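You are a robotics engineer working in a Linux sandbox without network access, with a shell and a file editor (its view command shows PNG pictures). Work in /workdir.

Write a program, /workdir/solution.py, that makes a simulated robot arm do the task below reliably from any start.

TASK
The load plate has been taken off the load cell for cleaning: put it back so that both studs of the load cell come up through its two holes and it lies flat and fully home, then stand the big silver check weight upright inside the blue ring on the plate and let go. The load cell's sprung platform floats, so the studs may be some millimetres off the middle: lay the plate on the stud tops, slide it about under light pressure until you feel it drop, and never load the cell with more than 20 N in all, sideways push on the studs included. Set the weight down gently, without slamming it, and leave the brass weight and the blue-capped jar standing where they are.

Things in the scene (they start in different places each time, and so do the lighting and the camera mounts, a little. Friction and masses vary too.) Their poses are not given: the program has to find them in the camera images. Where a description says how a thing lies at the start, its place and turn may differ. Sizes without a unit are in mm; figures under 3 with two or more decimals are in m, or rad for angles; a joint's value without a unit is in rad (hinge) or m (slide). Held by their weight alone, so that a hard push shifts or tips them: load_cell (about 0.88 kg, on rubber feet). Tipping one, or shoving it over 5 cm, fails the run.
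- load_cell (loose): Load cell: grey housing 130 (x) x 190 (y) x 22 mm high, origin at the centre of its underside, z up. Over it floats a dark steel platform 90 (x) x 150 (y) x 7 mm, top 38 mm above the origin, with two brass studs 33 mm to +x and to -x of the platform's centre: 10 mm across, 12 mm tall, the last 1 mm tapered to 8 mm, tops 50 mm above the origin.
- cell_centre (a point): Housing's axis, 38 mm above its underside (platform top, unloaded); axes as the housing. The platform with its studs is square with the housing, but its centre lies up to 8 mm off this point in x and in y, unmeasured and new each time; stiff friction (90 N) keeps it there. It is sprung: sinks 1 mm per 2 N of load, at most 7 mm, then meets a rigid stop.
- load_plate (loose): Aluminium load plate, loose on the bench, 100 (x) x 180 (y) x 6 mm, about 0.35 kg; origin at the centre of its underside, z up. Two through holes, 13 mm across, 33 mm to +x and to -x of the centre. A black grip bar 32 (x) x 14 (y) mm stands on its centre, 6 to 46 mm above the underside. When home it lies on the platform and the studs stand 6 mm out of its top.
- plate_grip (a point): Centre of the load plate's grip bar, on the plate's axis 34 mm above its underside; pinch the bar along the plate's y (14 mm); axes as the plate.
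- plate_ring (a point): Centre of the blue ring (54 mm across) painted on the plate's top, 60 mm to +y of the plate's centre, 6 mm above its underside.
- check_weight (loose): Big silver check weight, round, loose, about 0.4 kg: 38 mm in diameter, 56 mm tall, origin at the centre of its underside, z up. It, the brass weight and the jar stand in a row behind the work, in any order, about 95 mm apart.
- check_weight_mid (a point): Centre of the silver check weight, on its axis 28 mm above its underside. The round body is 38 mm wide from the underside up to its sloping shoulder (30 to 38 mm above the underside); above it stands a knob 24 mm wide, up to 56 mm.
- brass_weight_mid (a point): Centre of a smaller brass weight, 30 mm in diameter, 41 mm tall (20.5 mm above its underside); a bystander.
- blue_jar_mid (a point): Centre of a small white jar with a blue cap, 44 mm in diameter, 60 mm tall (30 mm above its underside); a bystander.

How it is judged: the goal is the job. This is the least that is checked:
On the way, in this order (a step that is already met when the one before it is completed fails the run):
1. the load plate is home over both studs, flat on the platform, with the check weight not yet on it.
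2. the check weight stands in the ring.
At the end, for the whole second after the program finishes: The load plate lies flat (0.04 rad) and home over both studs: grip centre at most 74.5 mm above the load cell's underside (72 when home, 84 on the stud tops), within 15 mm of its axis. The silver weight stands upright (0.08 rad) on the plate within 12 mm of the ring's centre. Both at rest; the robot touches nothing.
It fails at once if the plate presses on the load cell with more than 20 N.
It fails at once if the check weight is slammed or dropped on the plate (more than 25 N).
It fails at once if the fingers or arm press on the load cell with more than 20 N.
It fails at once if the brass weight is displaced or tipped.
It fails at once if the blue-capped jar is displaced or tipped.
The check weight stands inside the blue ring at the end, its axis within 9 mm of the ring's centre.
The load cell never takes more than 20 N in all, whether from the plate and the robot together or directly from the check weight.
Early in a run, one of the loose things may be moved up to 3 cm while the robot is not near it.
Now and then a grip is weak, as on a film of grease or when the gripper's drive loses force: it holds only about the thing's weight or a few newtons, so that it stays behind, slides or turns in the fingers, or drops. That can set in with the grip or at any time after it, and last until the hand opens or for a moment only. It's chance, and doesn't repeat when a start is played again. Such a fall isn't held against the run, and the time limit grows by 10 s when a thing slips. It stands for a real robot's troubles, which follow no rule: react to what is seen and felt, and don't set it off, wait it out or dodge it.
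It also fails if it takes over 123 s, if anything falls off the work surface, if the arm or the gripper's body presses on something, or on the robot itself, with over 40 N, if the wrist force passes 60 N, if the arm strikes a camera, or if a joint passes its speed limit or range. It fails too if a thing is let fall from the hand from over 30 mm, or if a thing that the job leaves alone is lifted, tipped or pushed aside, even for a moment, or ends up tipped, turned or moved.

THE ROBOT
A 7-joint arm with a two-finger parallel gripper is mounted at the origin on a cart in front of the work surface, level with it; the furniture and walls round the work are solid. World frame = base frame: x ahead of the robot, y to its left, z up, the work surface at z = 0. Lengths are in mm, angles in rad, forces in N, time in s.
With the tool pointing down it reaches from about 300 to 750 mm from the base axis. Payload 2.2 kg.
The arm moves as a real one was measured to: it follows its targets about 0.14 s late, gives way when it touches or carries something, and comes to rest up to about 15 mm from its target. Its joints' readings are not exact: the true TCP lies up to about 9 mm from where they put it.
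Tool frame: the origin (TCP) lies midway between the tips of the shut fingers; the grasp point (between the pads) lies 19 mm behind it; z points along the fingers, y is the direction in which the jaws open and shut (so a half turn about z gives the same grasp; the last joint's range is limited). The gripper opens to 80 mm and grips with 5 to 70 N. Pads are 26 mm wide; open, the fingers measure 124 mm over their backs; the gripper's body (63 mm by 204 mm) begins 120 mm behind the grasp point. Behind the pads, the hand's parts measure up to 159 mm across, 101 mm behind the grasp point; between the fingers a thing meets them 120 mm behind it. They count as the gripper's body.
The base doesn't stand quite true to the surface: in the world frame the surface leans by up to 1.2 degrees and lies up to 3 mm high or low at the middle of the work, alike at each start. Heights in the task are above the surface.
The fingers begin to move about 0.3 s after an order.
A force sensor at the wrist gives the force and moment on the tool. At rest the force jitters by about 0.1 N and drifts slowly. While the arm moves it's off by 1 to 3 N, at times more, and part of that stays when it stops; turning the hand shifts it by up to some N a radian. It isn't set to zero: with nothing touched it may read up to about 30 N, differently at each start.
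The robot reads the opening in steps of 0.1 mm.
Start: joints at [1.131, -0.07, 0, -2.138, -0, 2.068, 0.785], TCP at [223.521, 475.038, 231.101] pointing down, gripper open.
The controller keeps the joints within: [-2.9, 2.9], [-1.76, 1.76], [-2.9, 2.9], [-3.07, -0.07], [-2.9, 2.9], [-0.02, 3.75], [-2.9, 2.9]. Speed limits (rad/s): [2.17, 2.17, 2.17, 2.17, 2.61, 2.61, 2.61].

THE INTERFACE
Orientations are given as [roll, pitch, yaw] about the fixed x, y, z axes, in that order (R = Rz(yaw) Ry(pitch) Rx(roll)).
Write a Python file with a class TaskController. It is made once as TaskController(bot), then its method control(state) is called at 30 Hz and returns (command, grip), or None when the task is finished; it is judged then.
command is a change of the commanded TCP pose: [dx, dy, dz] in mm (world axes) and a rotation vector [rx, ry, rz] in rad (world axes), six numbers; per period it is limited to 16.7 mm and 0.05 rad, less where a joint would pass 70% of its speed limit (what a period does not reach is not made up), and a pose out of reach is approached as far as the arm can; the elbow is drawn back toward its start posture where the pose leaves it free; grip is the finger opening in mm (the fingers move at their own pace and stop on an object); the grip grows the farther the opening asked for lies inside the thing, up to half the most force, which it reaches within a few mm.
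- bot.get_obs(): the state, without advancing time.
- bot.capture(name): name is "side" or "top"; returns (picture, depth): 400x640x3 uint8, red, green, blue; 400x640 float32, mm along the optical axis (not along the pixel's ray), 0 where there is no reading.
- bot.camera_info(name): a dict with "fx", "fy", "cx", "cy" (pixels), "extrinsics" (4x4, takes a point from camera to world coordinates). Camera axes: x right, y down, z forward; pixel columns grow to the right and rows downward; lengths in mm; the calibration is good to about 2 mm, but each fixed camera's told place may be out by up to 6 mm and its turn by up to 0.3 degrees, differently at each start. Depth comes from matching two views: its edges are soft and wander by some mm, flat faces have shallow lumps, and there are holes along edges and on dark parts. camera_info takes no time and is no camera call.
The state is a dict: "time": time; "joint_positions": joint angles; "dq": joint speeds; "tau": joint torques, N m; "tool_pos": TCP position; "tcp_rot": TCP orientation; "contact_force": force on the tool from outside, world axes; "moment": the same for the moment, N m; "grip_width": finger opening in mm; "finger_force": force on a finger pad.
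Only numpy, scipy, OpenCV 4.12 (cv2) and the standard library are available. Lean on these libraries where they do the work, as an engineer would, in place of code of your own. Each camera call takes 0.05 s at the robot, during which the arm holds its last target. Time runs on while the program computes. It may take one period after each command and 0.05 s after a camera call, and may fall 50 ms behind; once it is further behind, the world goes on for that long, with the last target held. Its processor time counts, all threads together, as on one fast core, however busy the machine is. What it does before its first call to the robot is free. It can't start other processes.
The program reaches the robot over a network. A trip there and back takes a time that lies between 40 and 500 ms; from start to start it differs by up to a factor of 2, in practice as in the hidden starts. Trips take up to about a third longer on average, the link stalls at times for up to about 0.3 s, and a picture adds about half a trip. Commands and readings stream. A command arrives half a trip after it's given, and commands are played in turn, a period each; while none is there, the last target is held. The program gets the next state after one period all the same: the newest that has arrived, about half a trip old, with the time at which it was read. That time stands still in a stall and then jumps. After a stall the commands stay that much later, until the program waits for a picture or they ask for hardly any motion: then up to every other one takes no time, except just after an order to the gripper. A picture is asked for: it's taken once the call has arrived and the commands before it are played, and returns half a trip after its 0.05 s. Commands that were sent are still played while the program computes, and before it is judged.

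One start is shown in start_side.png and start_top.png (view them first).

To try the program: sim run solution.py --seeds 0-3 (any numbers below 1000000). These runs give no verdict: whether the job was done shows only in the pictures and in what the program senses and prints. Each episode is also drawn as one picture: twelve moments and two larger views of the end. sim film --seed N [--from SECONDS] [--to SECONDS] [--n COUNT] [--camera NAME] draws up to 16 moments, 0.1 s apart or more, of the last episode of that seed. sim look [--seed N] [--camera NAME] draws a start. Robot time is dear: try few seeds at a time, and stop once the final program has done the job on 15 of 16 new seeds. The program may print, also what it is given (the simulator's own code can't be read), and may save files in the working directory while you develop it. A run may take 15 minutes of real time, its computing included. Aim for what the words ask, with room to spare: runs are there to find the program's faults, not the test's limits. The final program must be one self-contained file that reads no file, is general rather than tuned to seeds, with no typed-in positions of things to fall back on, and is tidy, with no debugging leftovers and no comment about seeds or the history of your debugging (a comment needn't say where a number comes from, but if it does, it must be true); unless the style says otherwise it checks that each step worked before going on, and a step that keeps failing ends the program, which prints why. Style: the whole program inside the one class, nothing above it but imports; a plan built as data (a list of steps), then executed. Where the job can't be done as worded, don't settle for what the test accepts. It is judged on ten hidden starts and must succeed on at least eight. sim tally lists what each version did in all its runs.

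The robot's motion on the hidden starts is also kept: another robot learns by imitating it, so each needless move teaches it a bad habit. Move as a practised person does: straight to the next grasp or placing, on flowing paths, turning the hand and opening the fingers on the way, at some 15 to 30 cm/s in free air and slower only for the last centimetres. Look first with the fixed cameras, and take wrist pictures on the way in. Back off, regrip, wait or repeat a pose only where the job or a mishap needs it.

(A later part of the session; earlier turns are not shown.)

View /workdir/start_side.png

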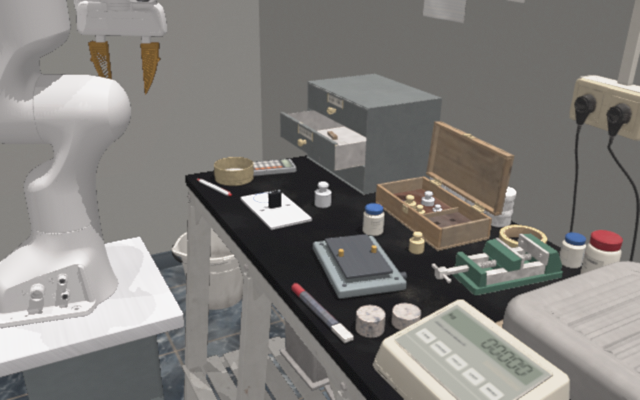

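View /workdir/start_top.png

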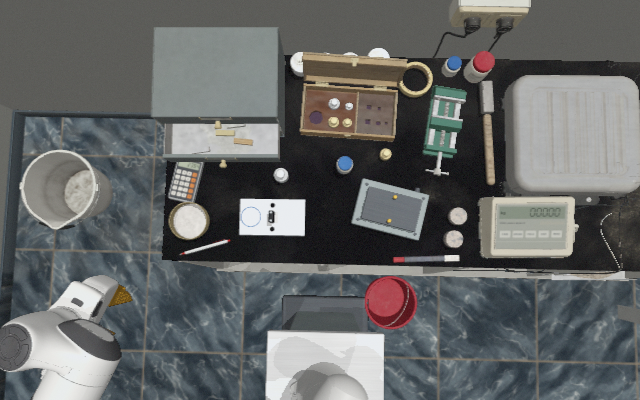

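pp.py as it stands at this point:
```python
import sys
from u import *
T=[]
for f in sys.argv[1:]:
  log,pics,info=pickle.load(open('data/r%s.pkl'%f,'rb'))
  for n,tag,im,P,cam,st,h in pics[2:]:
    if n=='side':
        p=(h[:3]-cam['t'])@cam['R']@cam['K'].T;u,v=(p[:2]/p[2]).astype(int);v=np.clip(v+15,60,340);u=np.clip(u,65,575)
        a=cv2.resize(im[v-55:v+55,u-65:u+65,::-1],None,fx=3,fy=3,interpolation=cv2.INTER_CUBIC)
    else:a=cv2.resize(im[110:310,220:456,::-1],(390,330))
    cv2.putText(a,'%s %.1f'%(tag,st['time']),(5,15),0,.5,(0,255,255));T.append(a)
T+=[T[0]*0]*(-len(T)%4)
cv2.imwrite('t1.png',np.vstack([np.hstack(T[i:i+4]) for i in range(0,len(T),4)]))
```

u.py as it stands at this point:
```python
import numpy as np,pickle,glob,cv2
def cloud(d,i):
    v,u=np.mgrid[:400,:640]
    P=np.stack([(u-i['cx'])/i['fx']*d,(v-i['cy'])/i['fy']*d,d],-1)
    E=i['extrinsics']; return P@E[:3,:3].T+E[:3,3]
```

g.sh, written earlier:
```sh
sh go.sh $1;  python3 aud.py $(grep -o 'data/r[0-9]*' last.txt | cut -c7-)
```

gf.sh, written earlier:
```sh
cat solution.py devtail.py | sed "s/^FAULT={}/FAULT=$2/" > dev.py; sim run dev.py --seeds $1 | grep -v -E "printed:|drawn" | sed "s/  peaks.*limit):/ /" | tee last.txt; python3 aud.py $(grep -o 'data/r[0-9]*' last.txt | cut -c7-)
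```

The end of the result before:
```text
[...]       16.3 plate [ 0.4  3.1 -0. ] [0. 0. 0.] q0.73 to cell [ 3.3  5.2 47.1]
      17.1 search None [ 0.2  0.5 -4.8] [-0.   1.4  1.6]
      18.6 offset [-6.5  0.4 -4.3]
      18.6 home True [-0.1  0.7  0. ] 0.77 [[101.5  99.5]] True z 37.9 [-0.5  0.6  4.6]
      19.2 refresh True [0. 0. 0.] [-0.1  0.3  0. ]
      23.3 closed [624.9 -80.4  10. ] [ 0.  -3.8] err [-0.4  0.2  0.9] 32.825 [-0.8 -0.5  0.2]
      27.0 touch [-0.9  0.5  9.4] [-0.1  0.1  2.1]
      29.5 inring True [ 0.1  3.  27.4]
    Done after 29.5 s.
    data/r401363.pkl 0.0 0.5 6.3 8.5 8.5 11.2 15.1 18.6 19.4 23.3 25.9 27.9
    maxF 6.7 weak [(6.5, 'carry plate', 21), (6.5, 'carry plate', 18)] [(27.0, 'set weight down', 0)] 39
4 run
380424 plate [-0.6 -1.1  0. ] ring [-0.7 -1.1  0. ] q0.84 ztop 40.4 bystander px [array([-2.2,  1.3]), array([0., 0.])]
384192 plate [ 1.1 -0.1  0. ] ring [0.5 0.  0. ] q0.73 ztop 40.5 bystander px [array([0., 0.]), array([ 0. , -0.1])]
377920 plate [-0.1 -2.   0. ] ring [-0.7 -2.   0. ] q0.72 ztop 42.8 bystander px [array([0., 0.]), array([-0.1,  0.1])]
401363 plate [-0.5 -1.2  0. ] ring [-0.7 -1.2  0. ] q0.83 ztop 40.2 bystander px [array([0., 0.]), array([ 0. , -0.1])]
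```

```bash
cd /workdir; python3 pp.py 380424; cp t1.png t2.png; python3 pp.py 384192; cp t1.png t3.png; ls -t pics | head -5; python3 - <<'E'
from u import *
log,pics,info=pickle.load(open('data/r377920.pkl','rb'))
T=[cv2.resize(p[2][110:270,220:460,::-1],None,fx=3,fy=3) for p in pics if p[0]=='top'][3:5]
cv2.imwrite('t1.png',np.hstack(T))
E
```

View /workdir/t2.png

View /workdir/t1.png

```text
film_58_17.png
film_58_16.png
film_58_15.png
film_58_14.png
part_1_17.png
```

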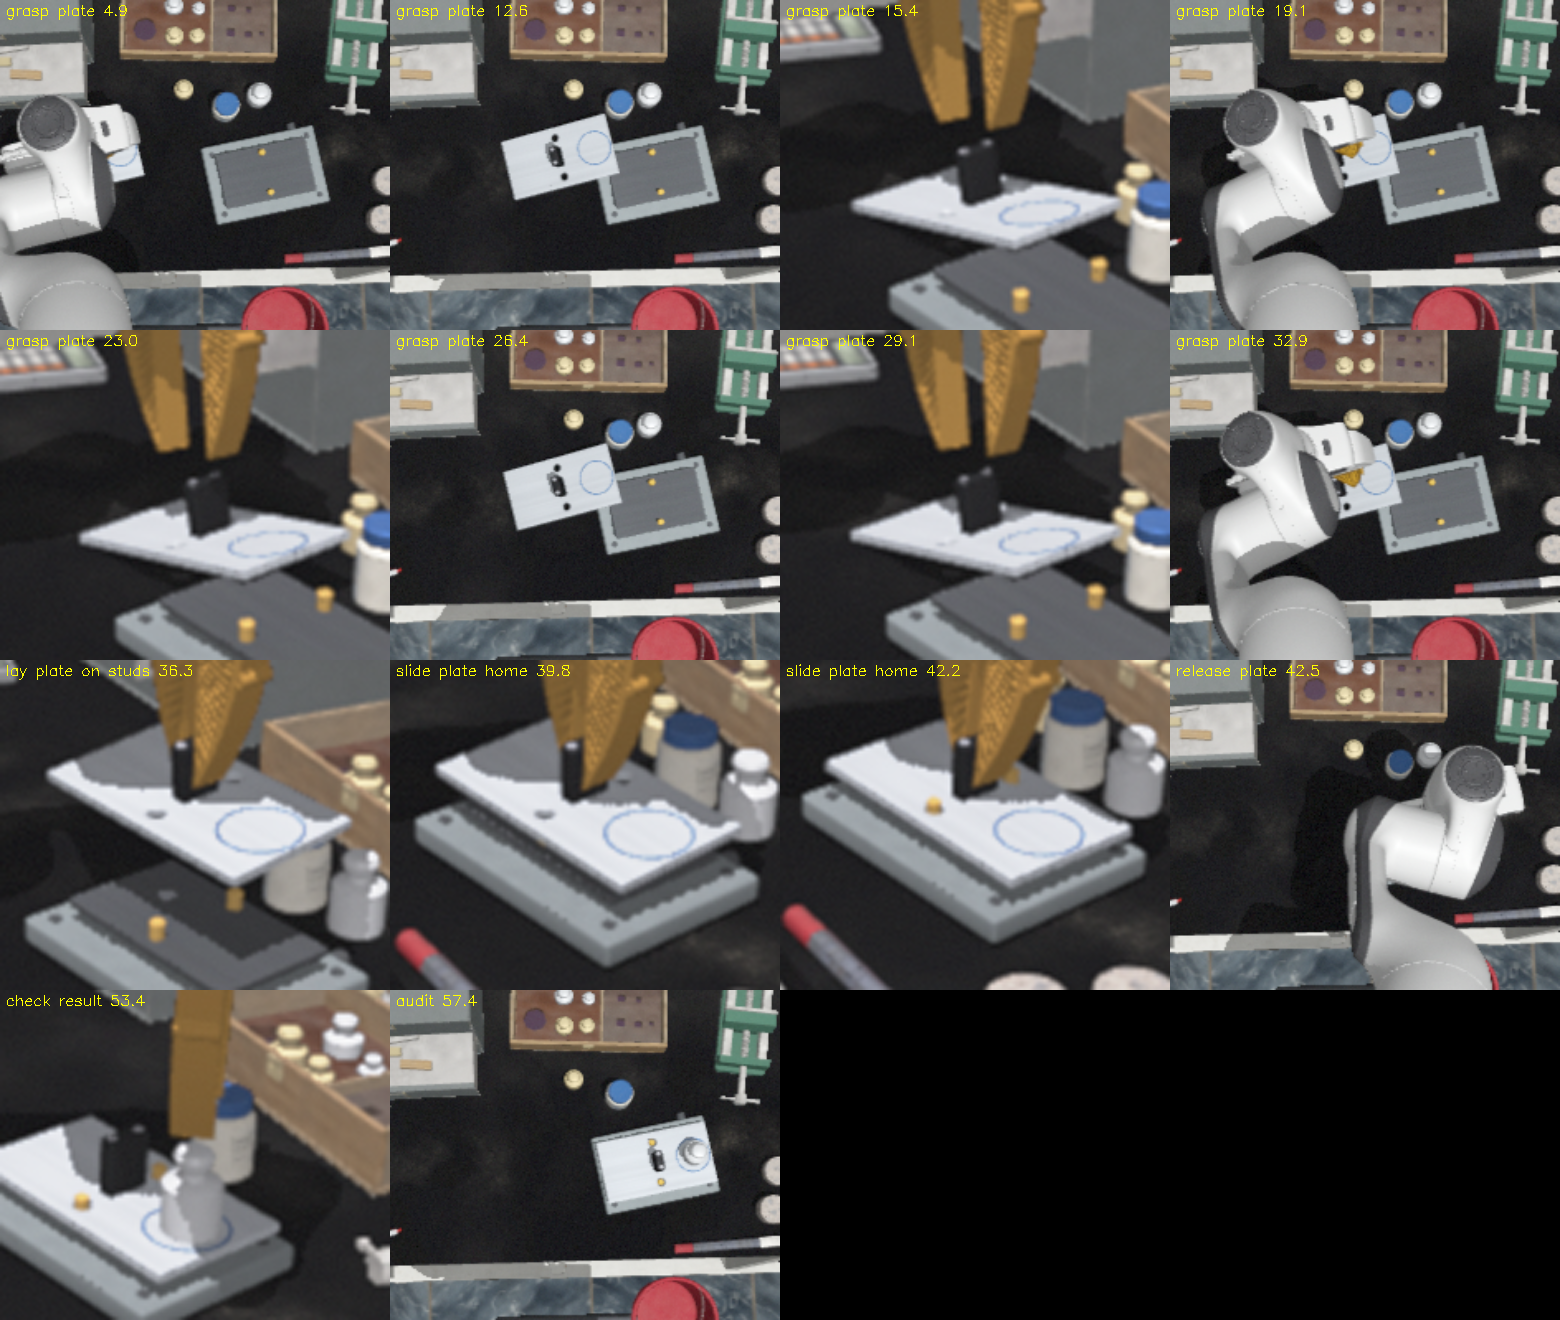

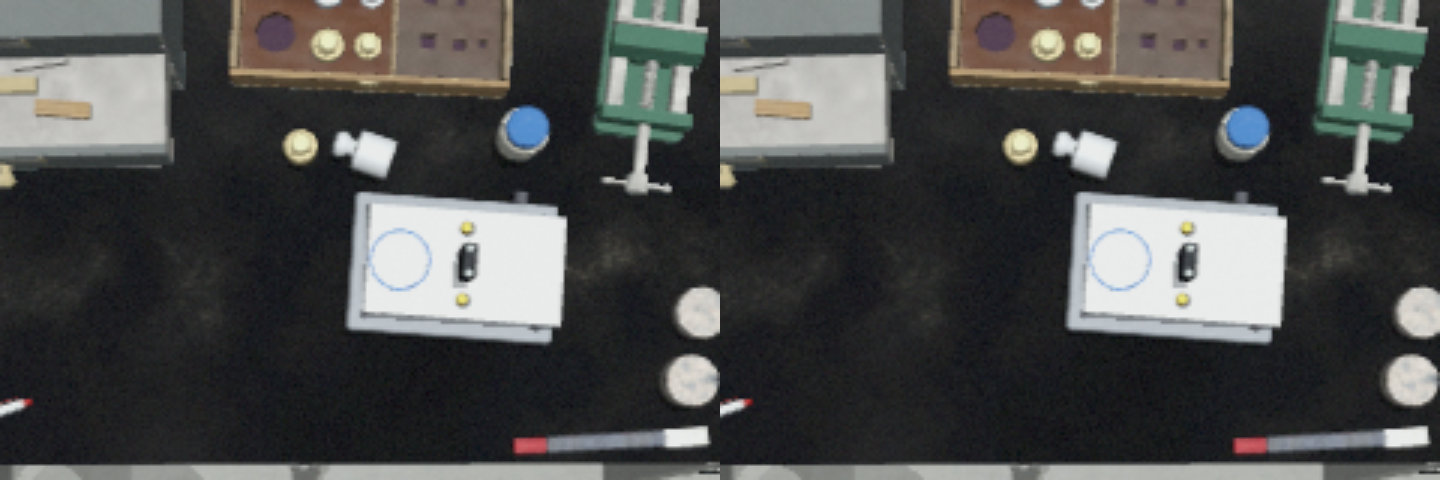

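```bash
cd /workdir; sed -n '/def plate_grasp/,/def plate_route/p;/def weight_route/,/# ---.* servo/p;/def find_plate/,/def see_plate_home/p;/def find_weight/,$p;/def refresh/,/def see_fingers/p' solution.py; grep -n "self.weight\b" solution.py
```

```text
    def plate_grasp(self):
        """Pinch across the bar, turning the wrist least and leaning away from tall things."""
        pos, rot = self.plate
        cell_yaw = np.arctan2(self.cell[1][1, 0], self.cell[1][0, 0])
        points = self.obstacles("cell", "weight")
        options = []
        for half_turns in range(-2, 3):
            yaw = np.arctan2(rot[1, 0], rot[0, 0]) + half_turns * np.pi
            end = cell_yaw + np.pi * round((yaw - cell_yaw) / np.pi)
            if max(abs(self.wrist_angle(pos, yaw)), abs(self.wrist_angle(self.cell[0], end))) < 2.65:
                options.append((abs(yaw - self.ref[5]), yaw, half_turns))
        _, yaw, half_turns = min(options)
        options = []
        for lean in (0, 0.1, -0.1, 0.2, -0.2, 0.3, -0.3):
            for tips in (17, 23):
                hand = rot @ self.turn(self.UP * np.pi * half_turns) @ self.turn([0, lean, 0])
                angles = Rotation.from_matrix(hand).as_euler("xyz")
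                angles[2] += 2 * np.pi * round((yaw - angles[2]) / (2 * np.pi))
                pose = np.r_[pos + rot[:, 2] * (tips + 15) - 15 * hand[:, 2], angles]
                room = min(self.hand_clearance(pose, 52, points), 14)
                options.append((room - 12 * abs(lean) - 0.2 * tips, pose))
        return max(options, key=lambda option: option[0])[1]

    def weight_grasp(self):
        """The hand pose and opening that leave most room to the weight's neighbours."""
        points = self.obstacles("cell", "plate")
        points = np.vstack([points[np.linalg.norm(points[:, :2] - self.weight[:2], axis=1) < 140], [0, 0, 0]])
        yaws = [yaw for yaw in self.ref[5] + np.radians(np.arange(-170, 171, 10))
                if max(abs(self.wrist_angle(pos, yaw)) for pos in (self.weight, self.ring())) < 2.6]
        options = []
        for lean in (0, 0.15, -0.15, 0.3, -0.3):
            for yaw in yaws:
                for opening, tips in ((62, 10), (54, 10), (54, 16), (48, 16)):
                    pose = self.above(np.r_[self.weight + (tips + 10) * self.UP, 0, lean, yaw], -10)
                    room = min(self.hand_clearance(pose, opening, points), (opening - 38) / 2 + 3)
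                    cost = 0.1 * tips + 1.5 * abs(yaw - self.ref[5]) + 6 * abs(lean)
                    options.append((room - cost, room, pose, opening))
            _, room, pose, opening = max(options, key=lambda option: option[0])
            if room > 10:
                break
        return pose, opening

    def plate_route(self, goal):
    def weight_route(self, goal):
        """Lift, cross and come down, no higher than what stands in the way requires."""
        points = self.obstacles("cell", "plate")
        start, line = self.ref[:2], goal[:2] - self.ref[:2]
        share = np.clip((points[:, :2] - start) @ line / max(line @ line, 1), 0, 1)
        aside = np.linalg.norm(points[:, :2] - start - share[:, None] * line, axis=1)
        height = np.max(points[(aside < 50) & (points[:, 2] < 100), 2], initial=44) + 24
        rise, over = self.ref.copy(), goal.copy()
        rise[2] = over[2] = max(height - self.hold[0][2], goal[2])
        return self.route([(rise, 180), (over, 220), (goal, 120)])

    # ------------------------------------------------------------------ servo
    def refresh(self, top):
        """Follow the cell and the weight if they have been moved. True if the weight is seen."""
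        self.cell = self.find_cell(top) or self.cell
        weight = self.find_weight(top)
        if weight is None or np.linalg.norm(weight - self.weight) > 50:
            return False
        self.weight = weight
        return True

    def see_fingers(self, side, bar=None):
    def find_plate(self, top):
        """The plate's pose, +y toward the ring: a raised dark bar with the right outline round it."""
        cam, grey = top["cam"], top["grey"]
        filled = cv2.morphologyEx(grey, cv2.MORPH_CLOSE, np.ones((11, 11)))
        dark = (filled - grey > 60) & (filled > 110) & top["near"] & (top["z"] > 18) & (top["z"] < 115)
        valid = top["near"] & (grey > 110) & (cv2.dilate(np.uint8(dark), np.ones((9, 9))) == 0)
        best = (None, None, 0.55)
        for bar, centre in self.blobs(cv2.dilate(np.uint8(dark), np.ones((3, 3))), 40, 400):
            disc = cv2.circle(np.zeros(grey.shape, np.uint8), tuple(map(int, centre)), 17, 1, -1)
            face = top["points"][valid & (disc > 0)]
            if len(face) < 300:
                continue
            z = np.median(face[:, 2])
            pos, rot = self.lift(cam, centre, z + 25) - 31 * self.UP, np.eye(3)
            if z < 12:
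                pos[2] = 0
            else:
                plane = self.fit_plane(face)
                rot = self.turn([np.arctan(plane[1]), -np.arctan(plane[0]), 0])
            found = self.scan_plate(top, pos, rot, 8, np.outer(np.arange(0, np.pi, 0.08), self.UP))
            best = max(best, self.fit_plate(top, *found, [2]), key=lambda fit: fit[2])
        pos, rot, _ = best
        if pos is None:
            return None
        ring = self.circle()[0]
        ends = [rot, rot @ self.turn(self.UP * np.pi)]
        return pos, min(ends, key=lambda end: np.median(self.sample(top["yellow"], self.project(cam, pos + ring @ end.T))))

    def see_plate_home(self, side):
    def find_weight(self, top):
        """The foot of the free-standing silver cylinder of the right height."""
        base = cv2.morphologyEx(cv2.medianBlur(top["z"], 5), cv2.MORPH_OPEN, np.ones((23, 23)))
        for blob, centre in self.blobs((top["z"] - base > 26) & top["near"] & (base < 50), 60, 260, 3):
            colour = np.median(top["rgb"][blob], axis=0)
            floor = np.median(base[blob])
            floor = 0 if floor < 12 else floor
            if np.ptp(colour) > 25 or colour.mean() < 110 or not 46 < np.percentile(top["z"][blob], 95) - floor < 66:
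                continue
            if floor:
                return self.lift(top["cam"], centre, floor + 35) - 35 * self.UP
            disc = cv2.circle(np.zeros(blob.shape, np.uint8), tuple(map(int, centre + 0.5)), 12, 1, -1)
            for shape, middle in self.blobs((disc > 0) & (top["grey"] > 95), 135, 215, 3):
                return self.lift(top["cam"], middle, 19) - 19 * self.UP
        return None

    def track_weight(self, side):
        angle = np.linspace(0, 2 * np.pi, 16)
        parts = [self.weight + [[r * np.cos(a), r * np.sin(a), z] for r, z in rings for a in angle]
                 for rings in (((19, 0), (19, 30), (11, 38)), ((11, 38), (12, 52), (8, 56)))]
        silver = np.clip((side["rgb"].min(axis=2) - 50) / 70, 0, 1)
        shift, score = self.match_shape(side, silver, parts, self.weight, (14, 31, 14, 9), 18)
        self.dbg = shift, score
        if score < 0.7:
            return None
        return self.lift(side["cam"], self.project(side["cam"], self.weight) + shift, self.weight[2])

    def see_weight_in_ring(self, side):
        """True if something silver and as tall as the weight stands on the ring."""
        points = side["points"] - self.ring()
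        points = points[(np.hypot(points[..., 0], points[..., 1]) < 36) & (abs(points[..., 2] - 40) < 25)
                        & (side["grey"] > 70) & (abs(side["yellow"]) < 20)]
        if len(points) < 100:
            return False
        # The camera sees the near flank, about half a radius in front of the axis.
        miss = np.median(points, axis=0) + 9 * self.sight()
        self.dbg = miss
        return np.percentile(points[:, 2], 97) > 42 and np.linalg.norm(miss[:2]) < 9

    def find_clutter(self, top):
        """Points on whatever else stands on the bench, raised to the local top: depth edges are soft."""
        z = cv2.medianBlur(top["z"], 3)
        tops = cv2.dilate(z, np.ones((5, 5)))
        smear = (tops < 90) & (cv2.dilate(z, np.ones((9, 9))) > 90)
        points = np.dstack([top["points"][..., :2], tops])[(z > 16) & ~smear]
        points = points[(abs(points - self.WORK) < [260, 450, 260]).all(axis=1) & (points[:, 0] > 340)]
        loose = (abs((points - self.cell[0]) @ self.cell[1])[:, :2] < [76, 106]).all(axis=1) & (points[:, 2] < 52)
        for pos in (self.plate[0], self.weight):
            loose |= (np.linalg.norm((points - pos)[:, :2], axis=1) < 28) & (points[:, 2] < 70)
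        points = points[~loose]
        return points[np.unique(np.int32(points[:, :2] / 5) @ [1000, 1], return_index=True)[1]]
52:        self.cell = self.plate = self.weight = self.hold = self.clutter = None
103:        self.cell, self.plate, self.weight = self.find_cell(top), self.find_plate(top), self.find_weight(top)
198:        lost = yield from self.let_go(self.weight)
209:            self.weight = found
210:        if np.linalg.norm((self.weight - self.ring())[:2]) < 7:
214:        trouble = yield from self.reach(grasp, 70, opening, self.weight)
220:            self.take_hold(self.weight, self.turn(self.UP * self.hand()[5]))
244:        self.weight = self.ring()
258:            self.weight, self.weight_is_fresh = found, True
531:            parts += [box(self.weight, np.eye(3), 17, 17, 56)]
571:        points = np.vstack([points[np.linalg.norm(points[:, :2] - self.weight[:2], axis=1) < 140], [0, 0, 0]])
573:                if max(abs(self.wrist_angle(pos, yaw)) for pos in (self.weight, self.ring())) < 2.6]
578:                    pose = self.above(np.r_[self.weight + (tips + 10) * self.UP, 0, lean, yaw], -10)
770:        if weight is None or np.linalg.norm(weight - self.weight) > 50:
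772:        self.weight = weight
843:            self.weight, self.clutter = self.weight + shift, self.clutter + shift
1007:        parts = [self.weight + [[r * np.cos(a), r * np.sin(a), z] for r, z in rings for a in angle]
1010:        shift, score = self.match_shape(side, silver, parts, self.weight, (14, 31, 14, 9), 18)
1014:        return self.lift(side["cam"], self.project(side["cam"], self.weight) + shift, self.weight[2])
1036:        for pos in (self.plate[0], self.weight):
```

```bash
cd /workdir && cat -n solution.py | sed -n 1,520p
```

```bash
cd /workdir && cat -n solution.py | sed -n 520,1100p
```

```bash
cd /workdir && cat devtail.py ed.py g.sh gf.sh aud.py off.py; sim tally
```

```text
     1	from collections import deque
     2	
     3	import cv2
     4	import numpy as np
     5	from scipy import optimize
     6	from scipy.spatial.transform import Rotation
     7	
     8	
     9	class TaskController:
    10	    """Puts the load plate back on the load cell and stands the check weight in its ring.
    11	
    12	    Places are in the bench frame: the world frame with the bench top as z = 0. A hand pose
    13	    is [x, y, z, roll, pitch, yaw] of the fingertips, with roll = pitch = 0 pointing down.
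    14	    Steps are generators that yield once a period and return None, or the reason they failed.
    15	    """
    16	
    17	    DT = 1 / 30
    18	    UP = np.array([0.0, 0.0, 1.0])
    19	    WORK = np.array([500.0, 0.0, 0.0])      # middle of the arm's reach
    20	    ASIDE = np.array([260.0, 350.0, 200.0])  # hand out of both cameras' way
    21	    TRIES = 5
    22	
    23	    PLATE = (100, 180, 6)
    24	    PLATE_N, WEIGHT_N = 3.4, 3.9
    25	    STUD_X, STUD_TOP, PLATFORM = 33, 50, 38
    26	    RING_Y = 60
    27	    BAR_HELD, KNOB_HELD, BODY_HELD = 9, 18, 29  # least finger openings on these parts
    28	    PRESS_N = 4.5                           # load on the cell while the plate slides
    29	
    30	    # Arm model: link table (a, d, alpha), stiffness (N/m, N m/rad) and joint friction (N m).
    31	    LINKS = ((0, 333, 0), (0, 0, -90), (0, 316, 90), (82.5, 0, 90),
    32	             (-82.5, 384, -90), (0, 0, 90), (88, 0, 90))
    33	    FLANGE, TOOL = 107, 312.3
    34	    K_FLANGE = np.diag([750.0, 750, 750, 15, 15, 15])
    35	    K_JOINT = np.diag([40.0, 30, 50, 25, 35, 25, 10])
    36	    FRICTION = np.array([1.0, 1.4, 1.0, 1.45, 0.6, 0.33, 0.33])
    37	
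    38	    def __init__(self, bot):
    39	        self.bot = bot
    40	        self.state = bot.get_obs()
    41	        self.cams = {}
    42	        self.slope = np.zeros(2)                    # lean of the bench in the world frame
    43	        self.offset = np.array([0.0, 5.0, -4.0])    # true fingertips minus the arm's reading: first guess
    44	        self.offset_cov = np.diag([25.0, 25.0, 2.0])
    45	        self.ref = self.hand()
    46	        self.sent = self.to_world(self.ref)
    47	        self.aims = deque([self.sent] * 22, maxlen=22)
    48	        self.forces = deque([self.state["contact_force"]], maxlen=10)
    49	        self.trim, self.trim_axes = np.zeros(6), np.ones(6)
    50	        self.lead, self.sense = np.zeros(6), np.zeros(7)
    51	        self.grip, self.load, self.zero = 80.0, 0.0, np.zeros(3)
    52	        self.cell = self.plate = self.weight = self.hold = self.clutter = None
    53	        self.weight_is_fresh = self.by_knob = self.just_picked = False
    54	
    55	        # (step, action, step to go on from if it fails)
    56	        self.plan = [
    57	            ("survey", self.survey, "survey"),
    58	            ("grasp plate", self.grasp_plate, "grasp plate"),
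    59	            ("carry plate", self.carry_plate, "grasp plate"),
    60	            ("lay plate on studs", self.lay_plate, "grasp plate"),
    61	            ("slide plate home", self.slide_plate, "grasp plate"),
    62	            ("release plate", self.release_plate, "release plate"),
    63	            ("grasp weight", self.grasp_weight, "grasp weight"),
    64	            ("carry weight", self.carry_weight, "grasp weight"),
    65	            ("set weight down", self.set_weight, "grasp weight"),
    66	            ("check result", self.check_result, "grasp weight"),
    67	        ]
    68	        self.script = self.execute()
    69	
    70	    def control(self, state):
    71	        self.state = state
    72	        self.forces.append(state["contact_force"])
    73	        try:
    74	            next(self.script)
    75	        except StopIteration:
    76	            return None
    77	        return self.servo(), self.grip
    78	
    79	    def execute(self):
    80	        names = [step[0] for step in self.plan]
    81	        failures = dict.fromkeys(names, 0)
    82	        index = 0
    83	        while index < len(self.plan):
    84	            name, action, fallback = self.plan[index]
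    85	            trouble = yield from action()
    86	            if trouble is None:
    87	                index += 1
    88	                continue
    89	            failures[name] += 1
    90	            print(f"{self.state['time']:.1f} s, {name}: {trouble}")
    91	            if failures[name] >= self.TRIES:
    92	                print(f"Giving up: '{name}' failed {self.TRIES} times.")
    93	                return
    94	            self.trim_axes[:] = 1
    95	            index = names.index(fallback)
    96	        print(f"Done after {self.state['time']:.1f} s.")
    97	
    98	    # ------------------------------------------------------------------ steps
    99	
   100	    def survey(self):
   101	        """Find everything from above."""
   102	        top = self.look("top")
   103	        self.cell, self.plate, self.weight = self.find_cell(top), self.find_plate(top), self.find_weight(top)
   104	        yield
   105	        for name in ("cell", "plate", "weight"):
   106	            if getattr(self, name) is None:
   107	                return f"the {name} is not seen"
   108	        self.slope = top["cam"]["slope"]
   109	        self.ref = self.hand()
   110	        self.clutter = self.find_clutter(top)
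   111	
   112	    def grasp_plate(self):
   113	        """Pinch the grip bar, after a last look from the side in case the plate has moved."""
   114	        if self.holding(self.BAR_HELD):
   115	            return None
   116	        lost = yield from self.let_go(self.plate[0])
   117	        for last_look in (lost, True):
   118	            if last_look:
   119	                found = self.find_plate((yield from self.look_from_aside()))
   120	                if found is None:
   121	                    return "the plate is not seen"
   122	                self.plate = found
   123	            yield from self.travel(self.above(self.plate_grasp(), 50), 52)
   124	            side = yield from self.look_still()
   125	            self.see_fingers(side)
   126	            pos, rot, quality = self.track_plate(side, *self.plate, axis=2)
   127	            if quality > 0.5:
   128	                self.track_cell(side, pos - self.plate[0])
   129	                self.plate = pos, rot
   130	            if quality > 0.5 or last_look:
   131	                break
   132	        trouble = yield from self.reach(self.plate_grasp(), 50, 52, self.plate[0])
   133	        if trouble:
   134	            return trouble
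   135	        yield from self.order_grip(0)
   136	        self.refresh(self.look("top"))
   137	        trouble = yield from self.pinch(self.BAR_HELD, 18)
   138	        if trouble is None:
   139	            # The pads square the bar up, centre it between them and give a little under it.
   140	            pos, rot = self.plate
   141	            jaw = self.rot(self.hand())[:, 1]
   142	            self.take_hold(pos - 1.2 * self.UP, self.turn(np.cross(rot[:, 1], jaw) * np.sign(rot[:, 1] @ jaw)) @ rot)
   143	            self.hold[0][1], self.load = 0, self.PLATE_N
   144	        return trouble
   145	
   146	    def carry_plate(self):
   147	        """Bring the plate above and a little behind the studs, where both are in view."""
   148	        goal = self.hand_for(self.cell[0] + 36 * self.sight() + 98 * self.UP, self.seated_rot())
   149	        return (yield from self.carry(self.plate_route(goal), self.BAR_HELD))
   150	
   151	    def lay_plate(self):
   152	        """Line the holes up with the studs by sight and lower the plate until it touches."""
   153	        side = yield from self.look_still()
   154	        if not self.holding(self.BAR_HELD):
   155	            return "the load has slipped"
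   156	        self.track_cell(side)
   157	        pos, rot, quality = self.track_plate(side, *self.held(), axis=1)
   158	        if quality > 0.35:
   159	            # The bar is between the pads, so a plate that seems well short of them has slid down.
   160	            hand, ray = self.hand(), pos - side["cam"]["t"]
   161	            jaw = self.rot(hand)[:, 1]
   162	            farther = (hand[:3] - pos) @ jaw / (ray @ jaw)
   163	            self.take_hold(pos + ray * farther * (farther * np.linalg.norm(ray) > 14), rot)
   164	        goal = self.hand_for(self.cell[0] + self.STUD_TOP * self.UP, self.seated_rot())
   165	        return (yield from self.lower(goal, 6, 26, self.BAR_HELD))
   166	
   167	    def slide_plate(self):
   168	        """Slide the plate on the stud tops under light pressure until it drops home."""
   169	        yield from self.bear(0.35)
   170	        for tries_left in (2, 1, 0):
   171	            if self.caught():
   172	                yield from self.press_home()
   173	            side = self.look("side")
   174	            if self.see_plate_home(side):
   175	                return None
   176	            if not tries_left or not self.holding(self.BAR_HELD):
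   177	                break
   178	            if tries_left == 2 and self.caught():
   179	                continue
   180	            # Lying on the studs the plate's height is known, which makes this look the better one.
   181	            pos, rot = self.held()
   182	            pos, rot, quality = self.track_plate(side, np.r_[pos[:2], self.STUD_TOP - self.sag()], rot, axis=1)
   183	            if quality > 0.35:
   184	                self.take_hold(pos, rot)
   185	            yield from self.search(self.hand_for(self.cell[0] + self.STUD_TOP * self.UP, self.seated_rot()))
   186	        return "the plate does not drop over the studs"
   187	
   188	    def release_plate(self):
   189	        yield from self.order_grip(44)
   190	        self.weight_is_fresh = self.refresh(self.look("top"))
   191	        return (yield from self.release(24))
   192	
   193	    def grasp_weight(self):
   194	        """Pinch the weight's body, looking for it first unless it has just been seen.
   195	        One that has slipped out and stands in the ring is left there."""
   196	        if self.holding(self.KNOB_HELD):
   197	            return None
   198	        lost = yield from self.let_go(self.weight)
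   199	        if not self.weight_is_fresh:
   200	            found = None
   201	            if not lost:
   202	                grasp, opening = self.weight_grasp()
   203	                yield from self.travel(self.above(grasp, 70), opening)
   204	                found = self.track_weight((yield from self.look_still()))
   205	            if found is None:
   206	                found = self.find_weight((yield from self.look_from_aside()))
   207	            if found is None:
   208	                return "the weight is not seen standing"
   209	            self.weight = found
   210	        if np.linalg.norm((self.weight - self.ring())[:2]) < 7:
   211	            return None
   212	        self.weight_is_fresh = False
   213	        grasp, opening = self.weight_grasp()
   214	        trouble = yield from self.reach(grasp, 70, opening, self.weight)
   215	        if trouble:
   216	            return trouble
   217	        yield from self.order_grip(0)
   218	        trouble = yield from self.pinch(self.BODY_HELD, 42)
   219	        if trouble is None:
   220	            self.take_hold(self.weight, self.turn(self.UP * self.hand()[5]))
   221	            self.hold[0][1], self.load, self.by_knob = 0, self.WEIGHT_N, False
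   222	        return trouble
   223	
   224	    def carry_weight(self):
   225	        """Bring the weight over the ring. If it has slid down to its knob it hangs lower."""
   226	        if self.hold is None:
   227	            return None
   228	        if not self.by_knob and not self.holding(self.BODY_HELD):
   229	            self.hold[0][:] = self.hold[1] @ [0, 0, -44]
   230	            self.by_knob = True
   231	        goal = self.hand_for(self.ring() + (28 if self.by_knob else 13) * self.UP, self.turn(self.UP * self.ref[5]))
   232	        return (yield from self.carry(self.weight_route(goal), self.weight_width()))
   233	
   234	    def set_weight(self):
   235	        """Lower the weight until the plate bears it, then let go."""
   236	        if self.hold is None:
   237	            return None
   238	        goal = self.hand_for(self.ring(), self.turn(self.UP * self.ref[5]))
   239	        trouble = yield from self.lower(goal, 20 if self.by_knob else 13, 22, self.weight_width(), settle=14)
   240	        if trouble:
   241	            return trouble
   242	        if not (yield from self.bear(0)):
   243	            return "the plate does not take the weight"
   244	        self.weight = self.ring()
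   245	        yield from self.order_grip(56)
   246	        return (yield from self.release(44))
   247	
   248	    def check_result(self):
   249	        """Draw the hand back and see that the weight stands in the ring."""
   250	        if self.ref[2] < 125:
   251	            yield from self.follow(self.route([(self.above(self.ref, 75), 160)]))
   252	        if self.see_weight_in_ring(self.look("side")):
   253	            return None
   254	        found = self.find_weight((yield from self.look_from_aside()))
   255	        if found is None:
   256	            return "the weight is not seen standing"
   257	        if np.linalg.norm((found - self.ring())[:2]) > 7:
   258	            self.weight, self.weight_is_fresh = found, True
   259	            return "the weight stands off the ring"
   260	        return None
   261	
   262	    # ------------------------------------------------------------------ moves
   263	
   264	    def route(self, legs):
   265	        """Poses, one a period, along overlapping straight legs given as (pose, mm/s)."""
   266	        steps, start, here = np.zeros((900, 6)), 0, self.ref
   267	        for pose, speed in legs:
   268	            move = pose - here
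   269	            seconds = max(np.linalg.norm(move[:3]) / speed, np.abs(move[3:]).max() / 1.1)
   270	            if seconds < 0.004:
   271	                continue
   272	            ramp = np.hanning(int(np.clip(6 + 2 * np.linalg.norm(move[:3]) ** 0.5, 8, 20)))
   273	            profile = np.convolve(np.ones(int(np.ceil(seconds / self.DT))), ramp)
   274	            steps[start:start + len(profile)] += np.outer(profile / profile.sum(), move)
   275	            start, here = start + len(profile) - int(0.65 * len(ramp)), pose
   276	        moving = np.flatnonzero(steps.any(axis=1))
   277	        return self.ref + np.cumsum(steps[:moving[-1] + 1 if len(moving) else 1], axis=0)
   278	
   279	    def follow(self, poses, watch=None):
   280	        for pose in poses:
   281	            self.ref = pose.copy()
   282	            yield
   283	            trouble = watch and watch()
   284	            if trouble:
   285	                return trouble
   286	        return None
   287	
   288	    def wait(self, seconds, until=None):
   289	        for _ in range(round(seconds / self.DT)):
   290	            if until and until():
   291	                return
   292	            yield
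   293	
   294	    def legs_to(self, goal):
   295	        """Legs that take the empty hand, over everything low, to a pose above its next grasp."""
   296	        near = np.linalg.norm(goal[:2] - self.ref[:2]) < 55 and abs(goal[5] - self.ref[5]) < 0.6
   297	        if self.ref[2] > 160 or near and self.ref[2] > goal[2] - 15:
   298	            return [(goal, 280)]
   299	        rise = self.ref.copy()
   300	        rise[2] = max(self.ref[2], goal[2], 0 if near else 112)
   301	        return [(rise, 220), (goal, 250)]
   302	
   303	    def travel(self, goal, opening):
   304	        self.grip = opening
   305	        yield from self.follow(self.route(self.legs_to(goal)))
   306	
   307	    def look_still(self):
   308	        yield from self.wait(0.2)
   309	        return self.look("side")
   310	
   311	    def look_from_aside(self):
   312	        yield from self.travel(np.r_[self.ASIDE, 0, 0, np.clip(self.ref[5], -0.5, 3)], self.grip)
   313	        return self.look("top")
   314	
   315	    def reach(self, grasp, height, opening, base):
   316	        """Come down on a grasp pose, slowly if the thing is on the load cell, feeling for obstacles."""
   317	        def blocked():
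   318	            if self.hand()[2] > grasp[2] + height - 12:
   319	                self.zero = self.force(6, raw=True)
   320	            return "the fingers met something" if self.force()[2] > 6 else None
   321	
   322	        self.grip, self.zero = opening, self.force(6, raw=True)
   323	        legs = self.legs_to(self.above(grasp, height)) + [(grasp, 85 if base[2] < 3 else 18)]
   324	        trouble = yield from self.follow(self.route(legs), blocked)
   325	        if trouble is None:
   326	            yield from self.wait(1.2, lambda: blocked() or np.linalg.norm(self.hand()[:3] - grasp[:3]) < 8)
   327	            trouble = blocked()
   328	        if trouble:
   329	            yield from self.follow(self.route([(self.above(grasp, height), 150)]))
   330	        return trouble
   331	
   332	    def order_grip(self, width):
   333	        self.grip = width
   334	        self.trim_axes[:] = 0
   335	        yield
   336	
   337	    def pinch(self, least, most):
   338	        yield from self.wait(2.0, lambda: self.state["grip_width"] < least
   339	                             or self.state["grip_width"] < most and self.state["finger_force"] > 2)
   340	        yield from self.wait(0.4, lambda: self.state["finger_force"] > 32)
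   341	        self.trim_axes[:], self.just_picked = 1, True
   342	        if not least < self.state["grip_width"] < most:
   343	            return f"the fingers closed to {self.state['grip_width']:.1f} mm"
   344	        return None
   345	
   346	    def release(self, width):
   347	        yield from self.wait(2.5, lambda: self.state["grip_width"] > width)
   348	        if self.state["grip_width"] <= width:
   349	            return "the fingers do not open"
   350	        self.hold, self.load = None, 0.0
   351	        self.trim_axes[:] = 1
   352	        return None
   353	
   354	    def let_go(self, origin):
   355	        """Open a hand that has missed or lost its load. True if it was lost far from origin."""
   356	        lost = self.hold is not None and np.linalg.norm((self.held()[0] - origin)[:2]) > 50
   357	        if self.grip == 0:
   358	            yield from self.order_grip(52)
   359	            yield from self.release(40)
   360	        return lost
   361	
   362	    def carry(self, poses, width):
   363	        """Follow a route with a load. If the grip fades while lifting, put it back and grip afresh."""
   364	        start, picked, self.just_picked = self.ref.copy(), self.just_picked, False
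   365	
   366	        def watch():
   367	            lifting = picked and np.linalg.norm((self.ref - start)[:2]) < 6
   368	            return self.watch_grip(width) or (lifting and self.state["finger_force"] < 25 and "the grip is weak")
   369	
   370	        trouble = yield from self.follow(poses, watch)
   371	        if trouble and self.holding(width):
   372	            back = self.route([(start, 60 if start[2] < 40 else 18)])
   373	            if not (yield from self.follow(back, lambda: self.watch_grip(width))):
   374	                wide = self.state["grip_width"] + 6
   375	                yield from self.order_grip(wide + 6)
   376	                yield from self.wait(1.5, lambda: self.state["grip_width"] > wide)
   377	                yield from self.order_grip(0)
   378	                yield from self.pinch(width, wide)
   379	        if trouble and not self.holding(width):
   380	            yield from self.wait(0.25)
   381	        return trouble
   382	
   383	    def lower(self, goal, slow_from, beyond, width, settle=0):
   384	        """Glide to a little above goal, then sink slowly until the load touches down.
   385	        The force is zeroed after the first settle periods, once the last move has died away."""
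   386	        up = np.r_[self.UP, 0, 0, 0]
   387	        poses = self.route([(goal + slow_from * up, 50), (goal - beyond * up, 13)])
   388	        yield from self.follow(poses[:settle])
   389	        self.zero = self.force(5, raw=True)
   390	        outcome = yield from self.follow(poses[settle:],
   391	                                         lambda: self.watch_grip(width) or self.force()[2] > 2 and "touch")
   392	        if outcome != "touch":
   393	            return outcome or "nothing is felt under the load"
   394	        self.trim_axes[2:5] = 0
   395	        return None
   396	
   397	    def comply(self, limit):
   398	        """One period of pressing lightly down while giving way to sideways push beyond limit."""
   399	        force = self.force()
   400	        lack = self.PRESS_N - force[2]
   401	        self.ref[2] -= np.clip(3.2 * (lack - np.clip(lack, -1.5, 0.5)), -15, 13) * self.DT
   402	        push = np.linalg.norm(force[:2])
   403	        if push > limit:
   404	            self.ref[:2] += force[:2] * (1 - limit / push) * 2.0 * self.DT
   405	
   406	    def bear(self, seconds):
   407	        """Press on until the load cell has borne the load for a moment. True if it has."""
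   408	        for _ in range(round(3.5 / self.DT)):
   409	            seconds -= self.DT * (self.force()[2] > 3)
   410	            if seconds < 0:
   411	                return True
   412	            self.comply(3)
   413	            yield
   414	        return False
   415	
   416	    def caught(self):
   417	        """True if the plate is felt below the stud tops, or held sideways by a stud."""
   418	        return self.held()[0][2] + self.sag() < self.STUD_TOP - 3.5 or np.linalg.norm(self.force()[:2]) > 4.5
   419	
   420	    def search(self, goal):
   421	        """Slide to goal and on in a widening spiral, until a stud is felt to find its hole."""
   422	        angle = np.linspace(0, 6 * np.pi, 300)[50:]
   423	        # The side camera is least sure along its line of sight, so the spiral is longer that way.
   424	        along = self.sight()[:2] * (1 if (goal - self.hand())[:3] @ self.sight() > 0 else -1)
   425	        turns = angle[:, None] / (2 * np.pi) * np.c_[np.cos(angle), np.sin(angle)]
   426	        spiral = goal[:2] + (turns + 0.35 * turns / np.linalg.norm(turns, axis=1, keepdims=True)) @ [
   427	            4 * along, 2.4 * along[::-1] * [-1, 1]]
   428	        track = np.vstack([self.ref[:2], goal[:2], goal[:2] + 3.5 * along, spiral])
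   429	        length = np.r_[0, np.cumsum(np.linalg.norm(np.diff(track, axis=0), axis=1))]
   430	        done = 0.0
   431	        self.trim_axes[[0, 1, 5]] = 1
   432	        for _ in range(round(16 / self.DT)):
   433	            self.comply(np.inf)
   434	            if self.force()[2] > 1.5:
   435	                done += (12 if length[1] - done > 6 else 6) * self.DT
   436	            self.ref[:2] = [np.interp(done, length, track[:, k]) for k in (0, 1)]
   437	            self.ref[3:] += np.clip(goal[3:] - self.ref[3:], -0.004, 0.004)
   438	            yield
   439	            if self.caught() or done > length[-1] or not self.holding(self.BAR_HELD):
   440	                return
   441	
   442	    def press_home(self):
   443	        """Follow the plate down the studs, turning it to and fro if it hangs on one of them."""
   444	        self.trim_axes[:] = 0
   445	        yaw, hung = self.ref[5], 0.0
   446	        for _ in range(round(7 / self.DT)):
   447	            self.comply(1.5)
   448	            if self.force()[2] > 2.8:
   449	                if self.held()[0][2] + self.sag() < self.PLATFORM + 4:
   450	                    break
   451	                hung += self.DT
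   452	                self.ref[5] = yaw + 0.06 * np.sin(1.6 * max(hung - 0.5, 0))
   453	            yield
   454	
   455	    # ------------------------------------------------------------------ hand and load
   456	
   457	    @staticmethod
   458	    def rot(pose):
   459	        return Rotation.from_euler("xyz", pose[3:]).as_matrix()
   460	
   461	    @staticmethod
   462	    def turn(vector):
   463	        return cv2.Rodrigues(np.asarray(vector, float))[0]
   464	
   465	    def above(self, pose, height):
   466	        return pose + np.r_[height * self.rot(pose)[:, 2], 0, 0, 0]
   467	
   468	    def hand(self):
   469	        pos, (roll, pitch, yaw) = self.state["tool_pos"], self.state["tcp_rot"]
   470	        pos = pos + self.offset - self.UP * (self.slope @ (pos - self.WORK)[:2])
   471	        return np.r_[pos, roll % (2 * np.pi) - np.pi, pitch, yaw]
   472	
   473	    def take_hold(self, pos, rot):
   474	        hand = self.hand()
   475	        self.hold = (pos - hand[:3]) @ self.rot(hand), self.rot(hand).T @ rot
   476	
   477	    def held(self, pose=None):
   478	        pose = self.hand() if pose is None else pose
   479	        return pose[:3] + self.rot(pose) @ self.hold[0], self.rot(pose) @ self.hold[1]
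   480	
   481	    def hand_for(self, pos, rot):
   482	        """The hand pose that puts the held thing at pos, rot."""
   483	        rot = rot @ self.hold[1].T
   484	        angles = Rotation.from_matrix(rot).as_euler("xyz")
   485	        angles[2] += 2 * np.pi * round((self.ref[5] - angles[2]) / (2 * np.pi))
   486	        return np.r_[pos - rot @ self.hold[0], angles]
   487	
   488	    def force(self, count=3, raw=False):
   489	        return np.mean(list(self.forces)[-count:], axis=0) - (0 if raw else self.zero)
   490	
   491	    def holding(self, width):
   492	        return self.hold is not None and self.state["grip_width"] > width
   493	
   494	    def watch_grip(self, width):
   495	        return None if self.holding(width) else "the load has slipped"
   496	
   497	    def weight_width(self):
   498	        return self.KNOB_HELD if self.by_knob else self.BODY_HELD
   499	
   500	    def sag(self):
   501	        """How far the sprung platform is pressed down."""
   502	        return max(self.force()[2], 0) / 2
   503	
   504	    def seated_rot(self):
   505	        """Of the plate's two ways of fitting the cell, the one nearer to how it is held."""
   506	        flip = self.held()[1][:, 0] @ self.cell[1][:, 0] < 0
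   507	        return self.cell[1] @ self.turn(self.UP * np.pi * flip)
   508	
   509	    def ring(self):
   510	        return self.plate[0] + self.plate[1] @ [0, self.RING_Y, self.PLATE[2]]
   511	
   512	    def sight(self):
   513	        """Level direction from the side camera to the load cell."""
   514	        ray = (self.cell[0] - self.cams["side"]["t"]) * [1, 1, 0]
   515	        return ray / np.linalg.norm(ray)
   516	
   517	    # ------------------------------------------------------------------ clearances
   518	
   519	    def obstacles(self, *things):
   520	        """Top points of the clutter and of the named loose things."""
```

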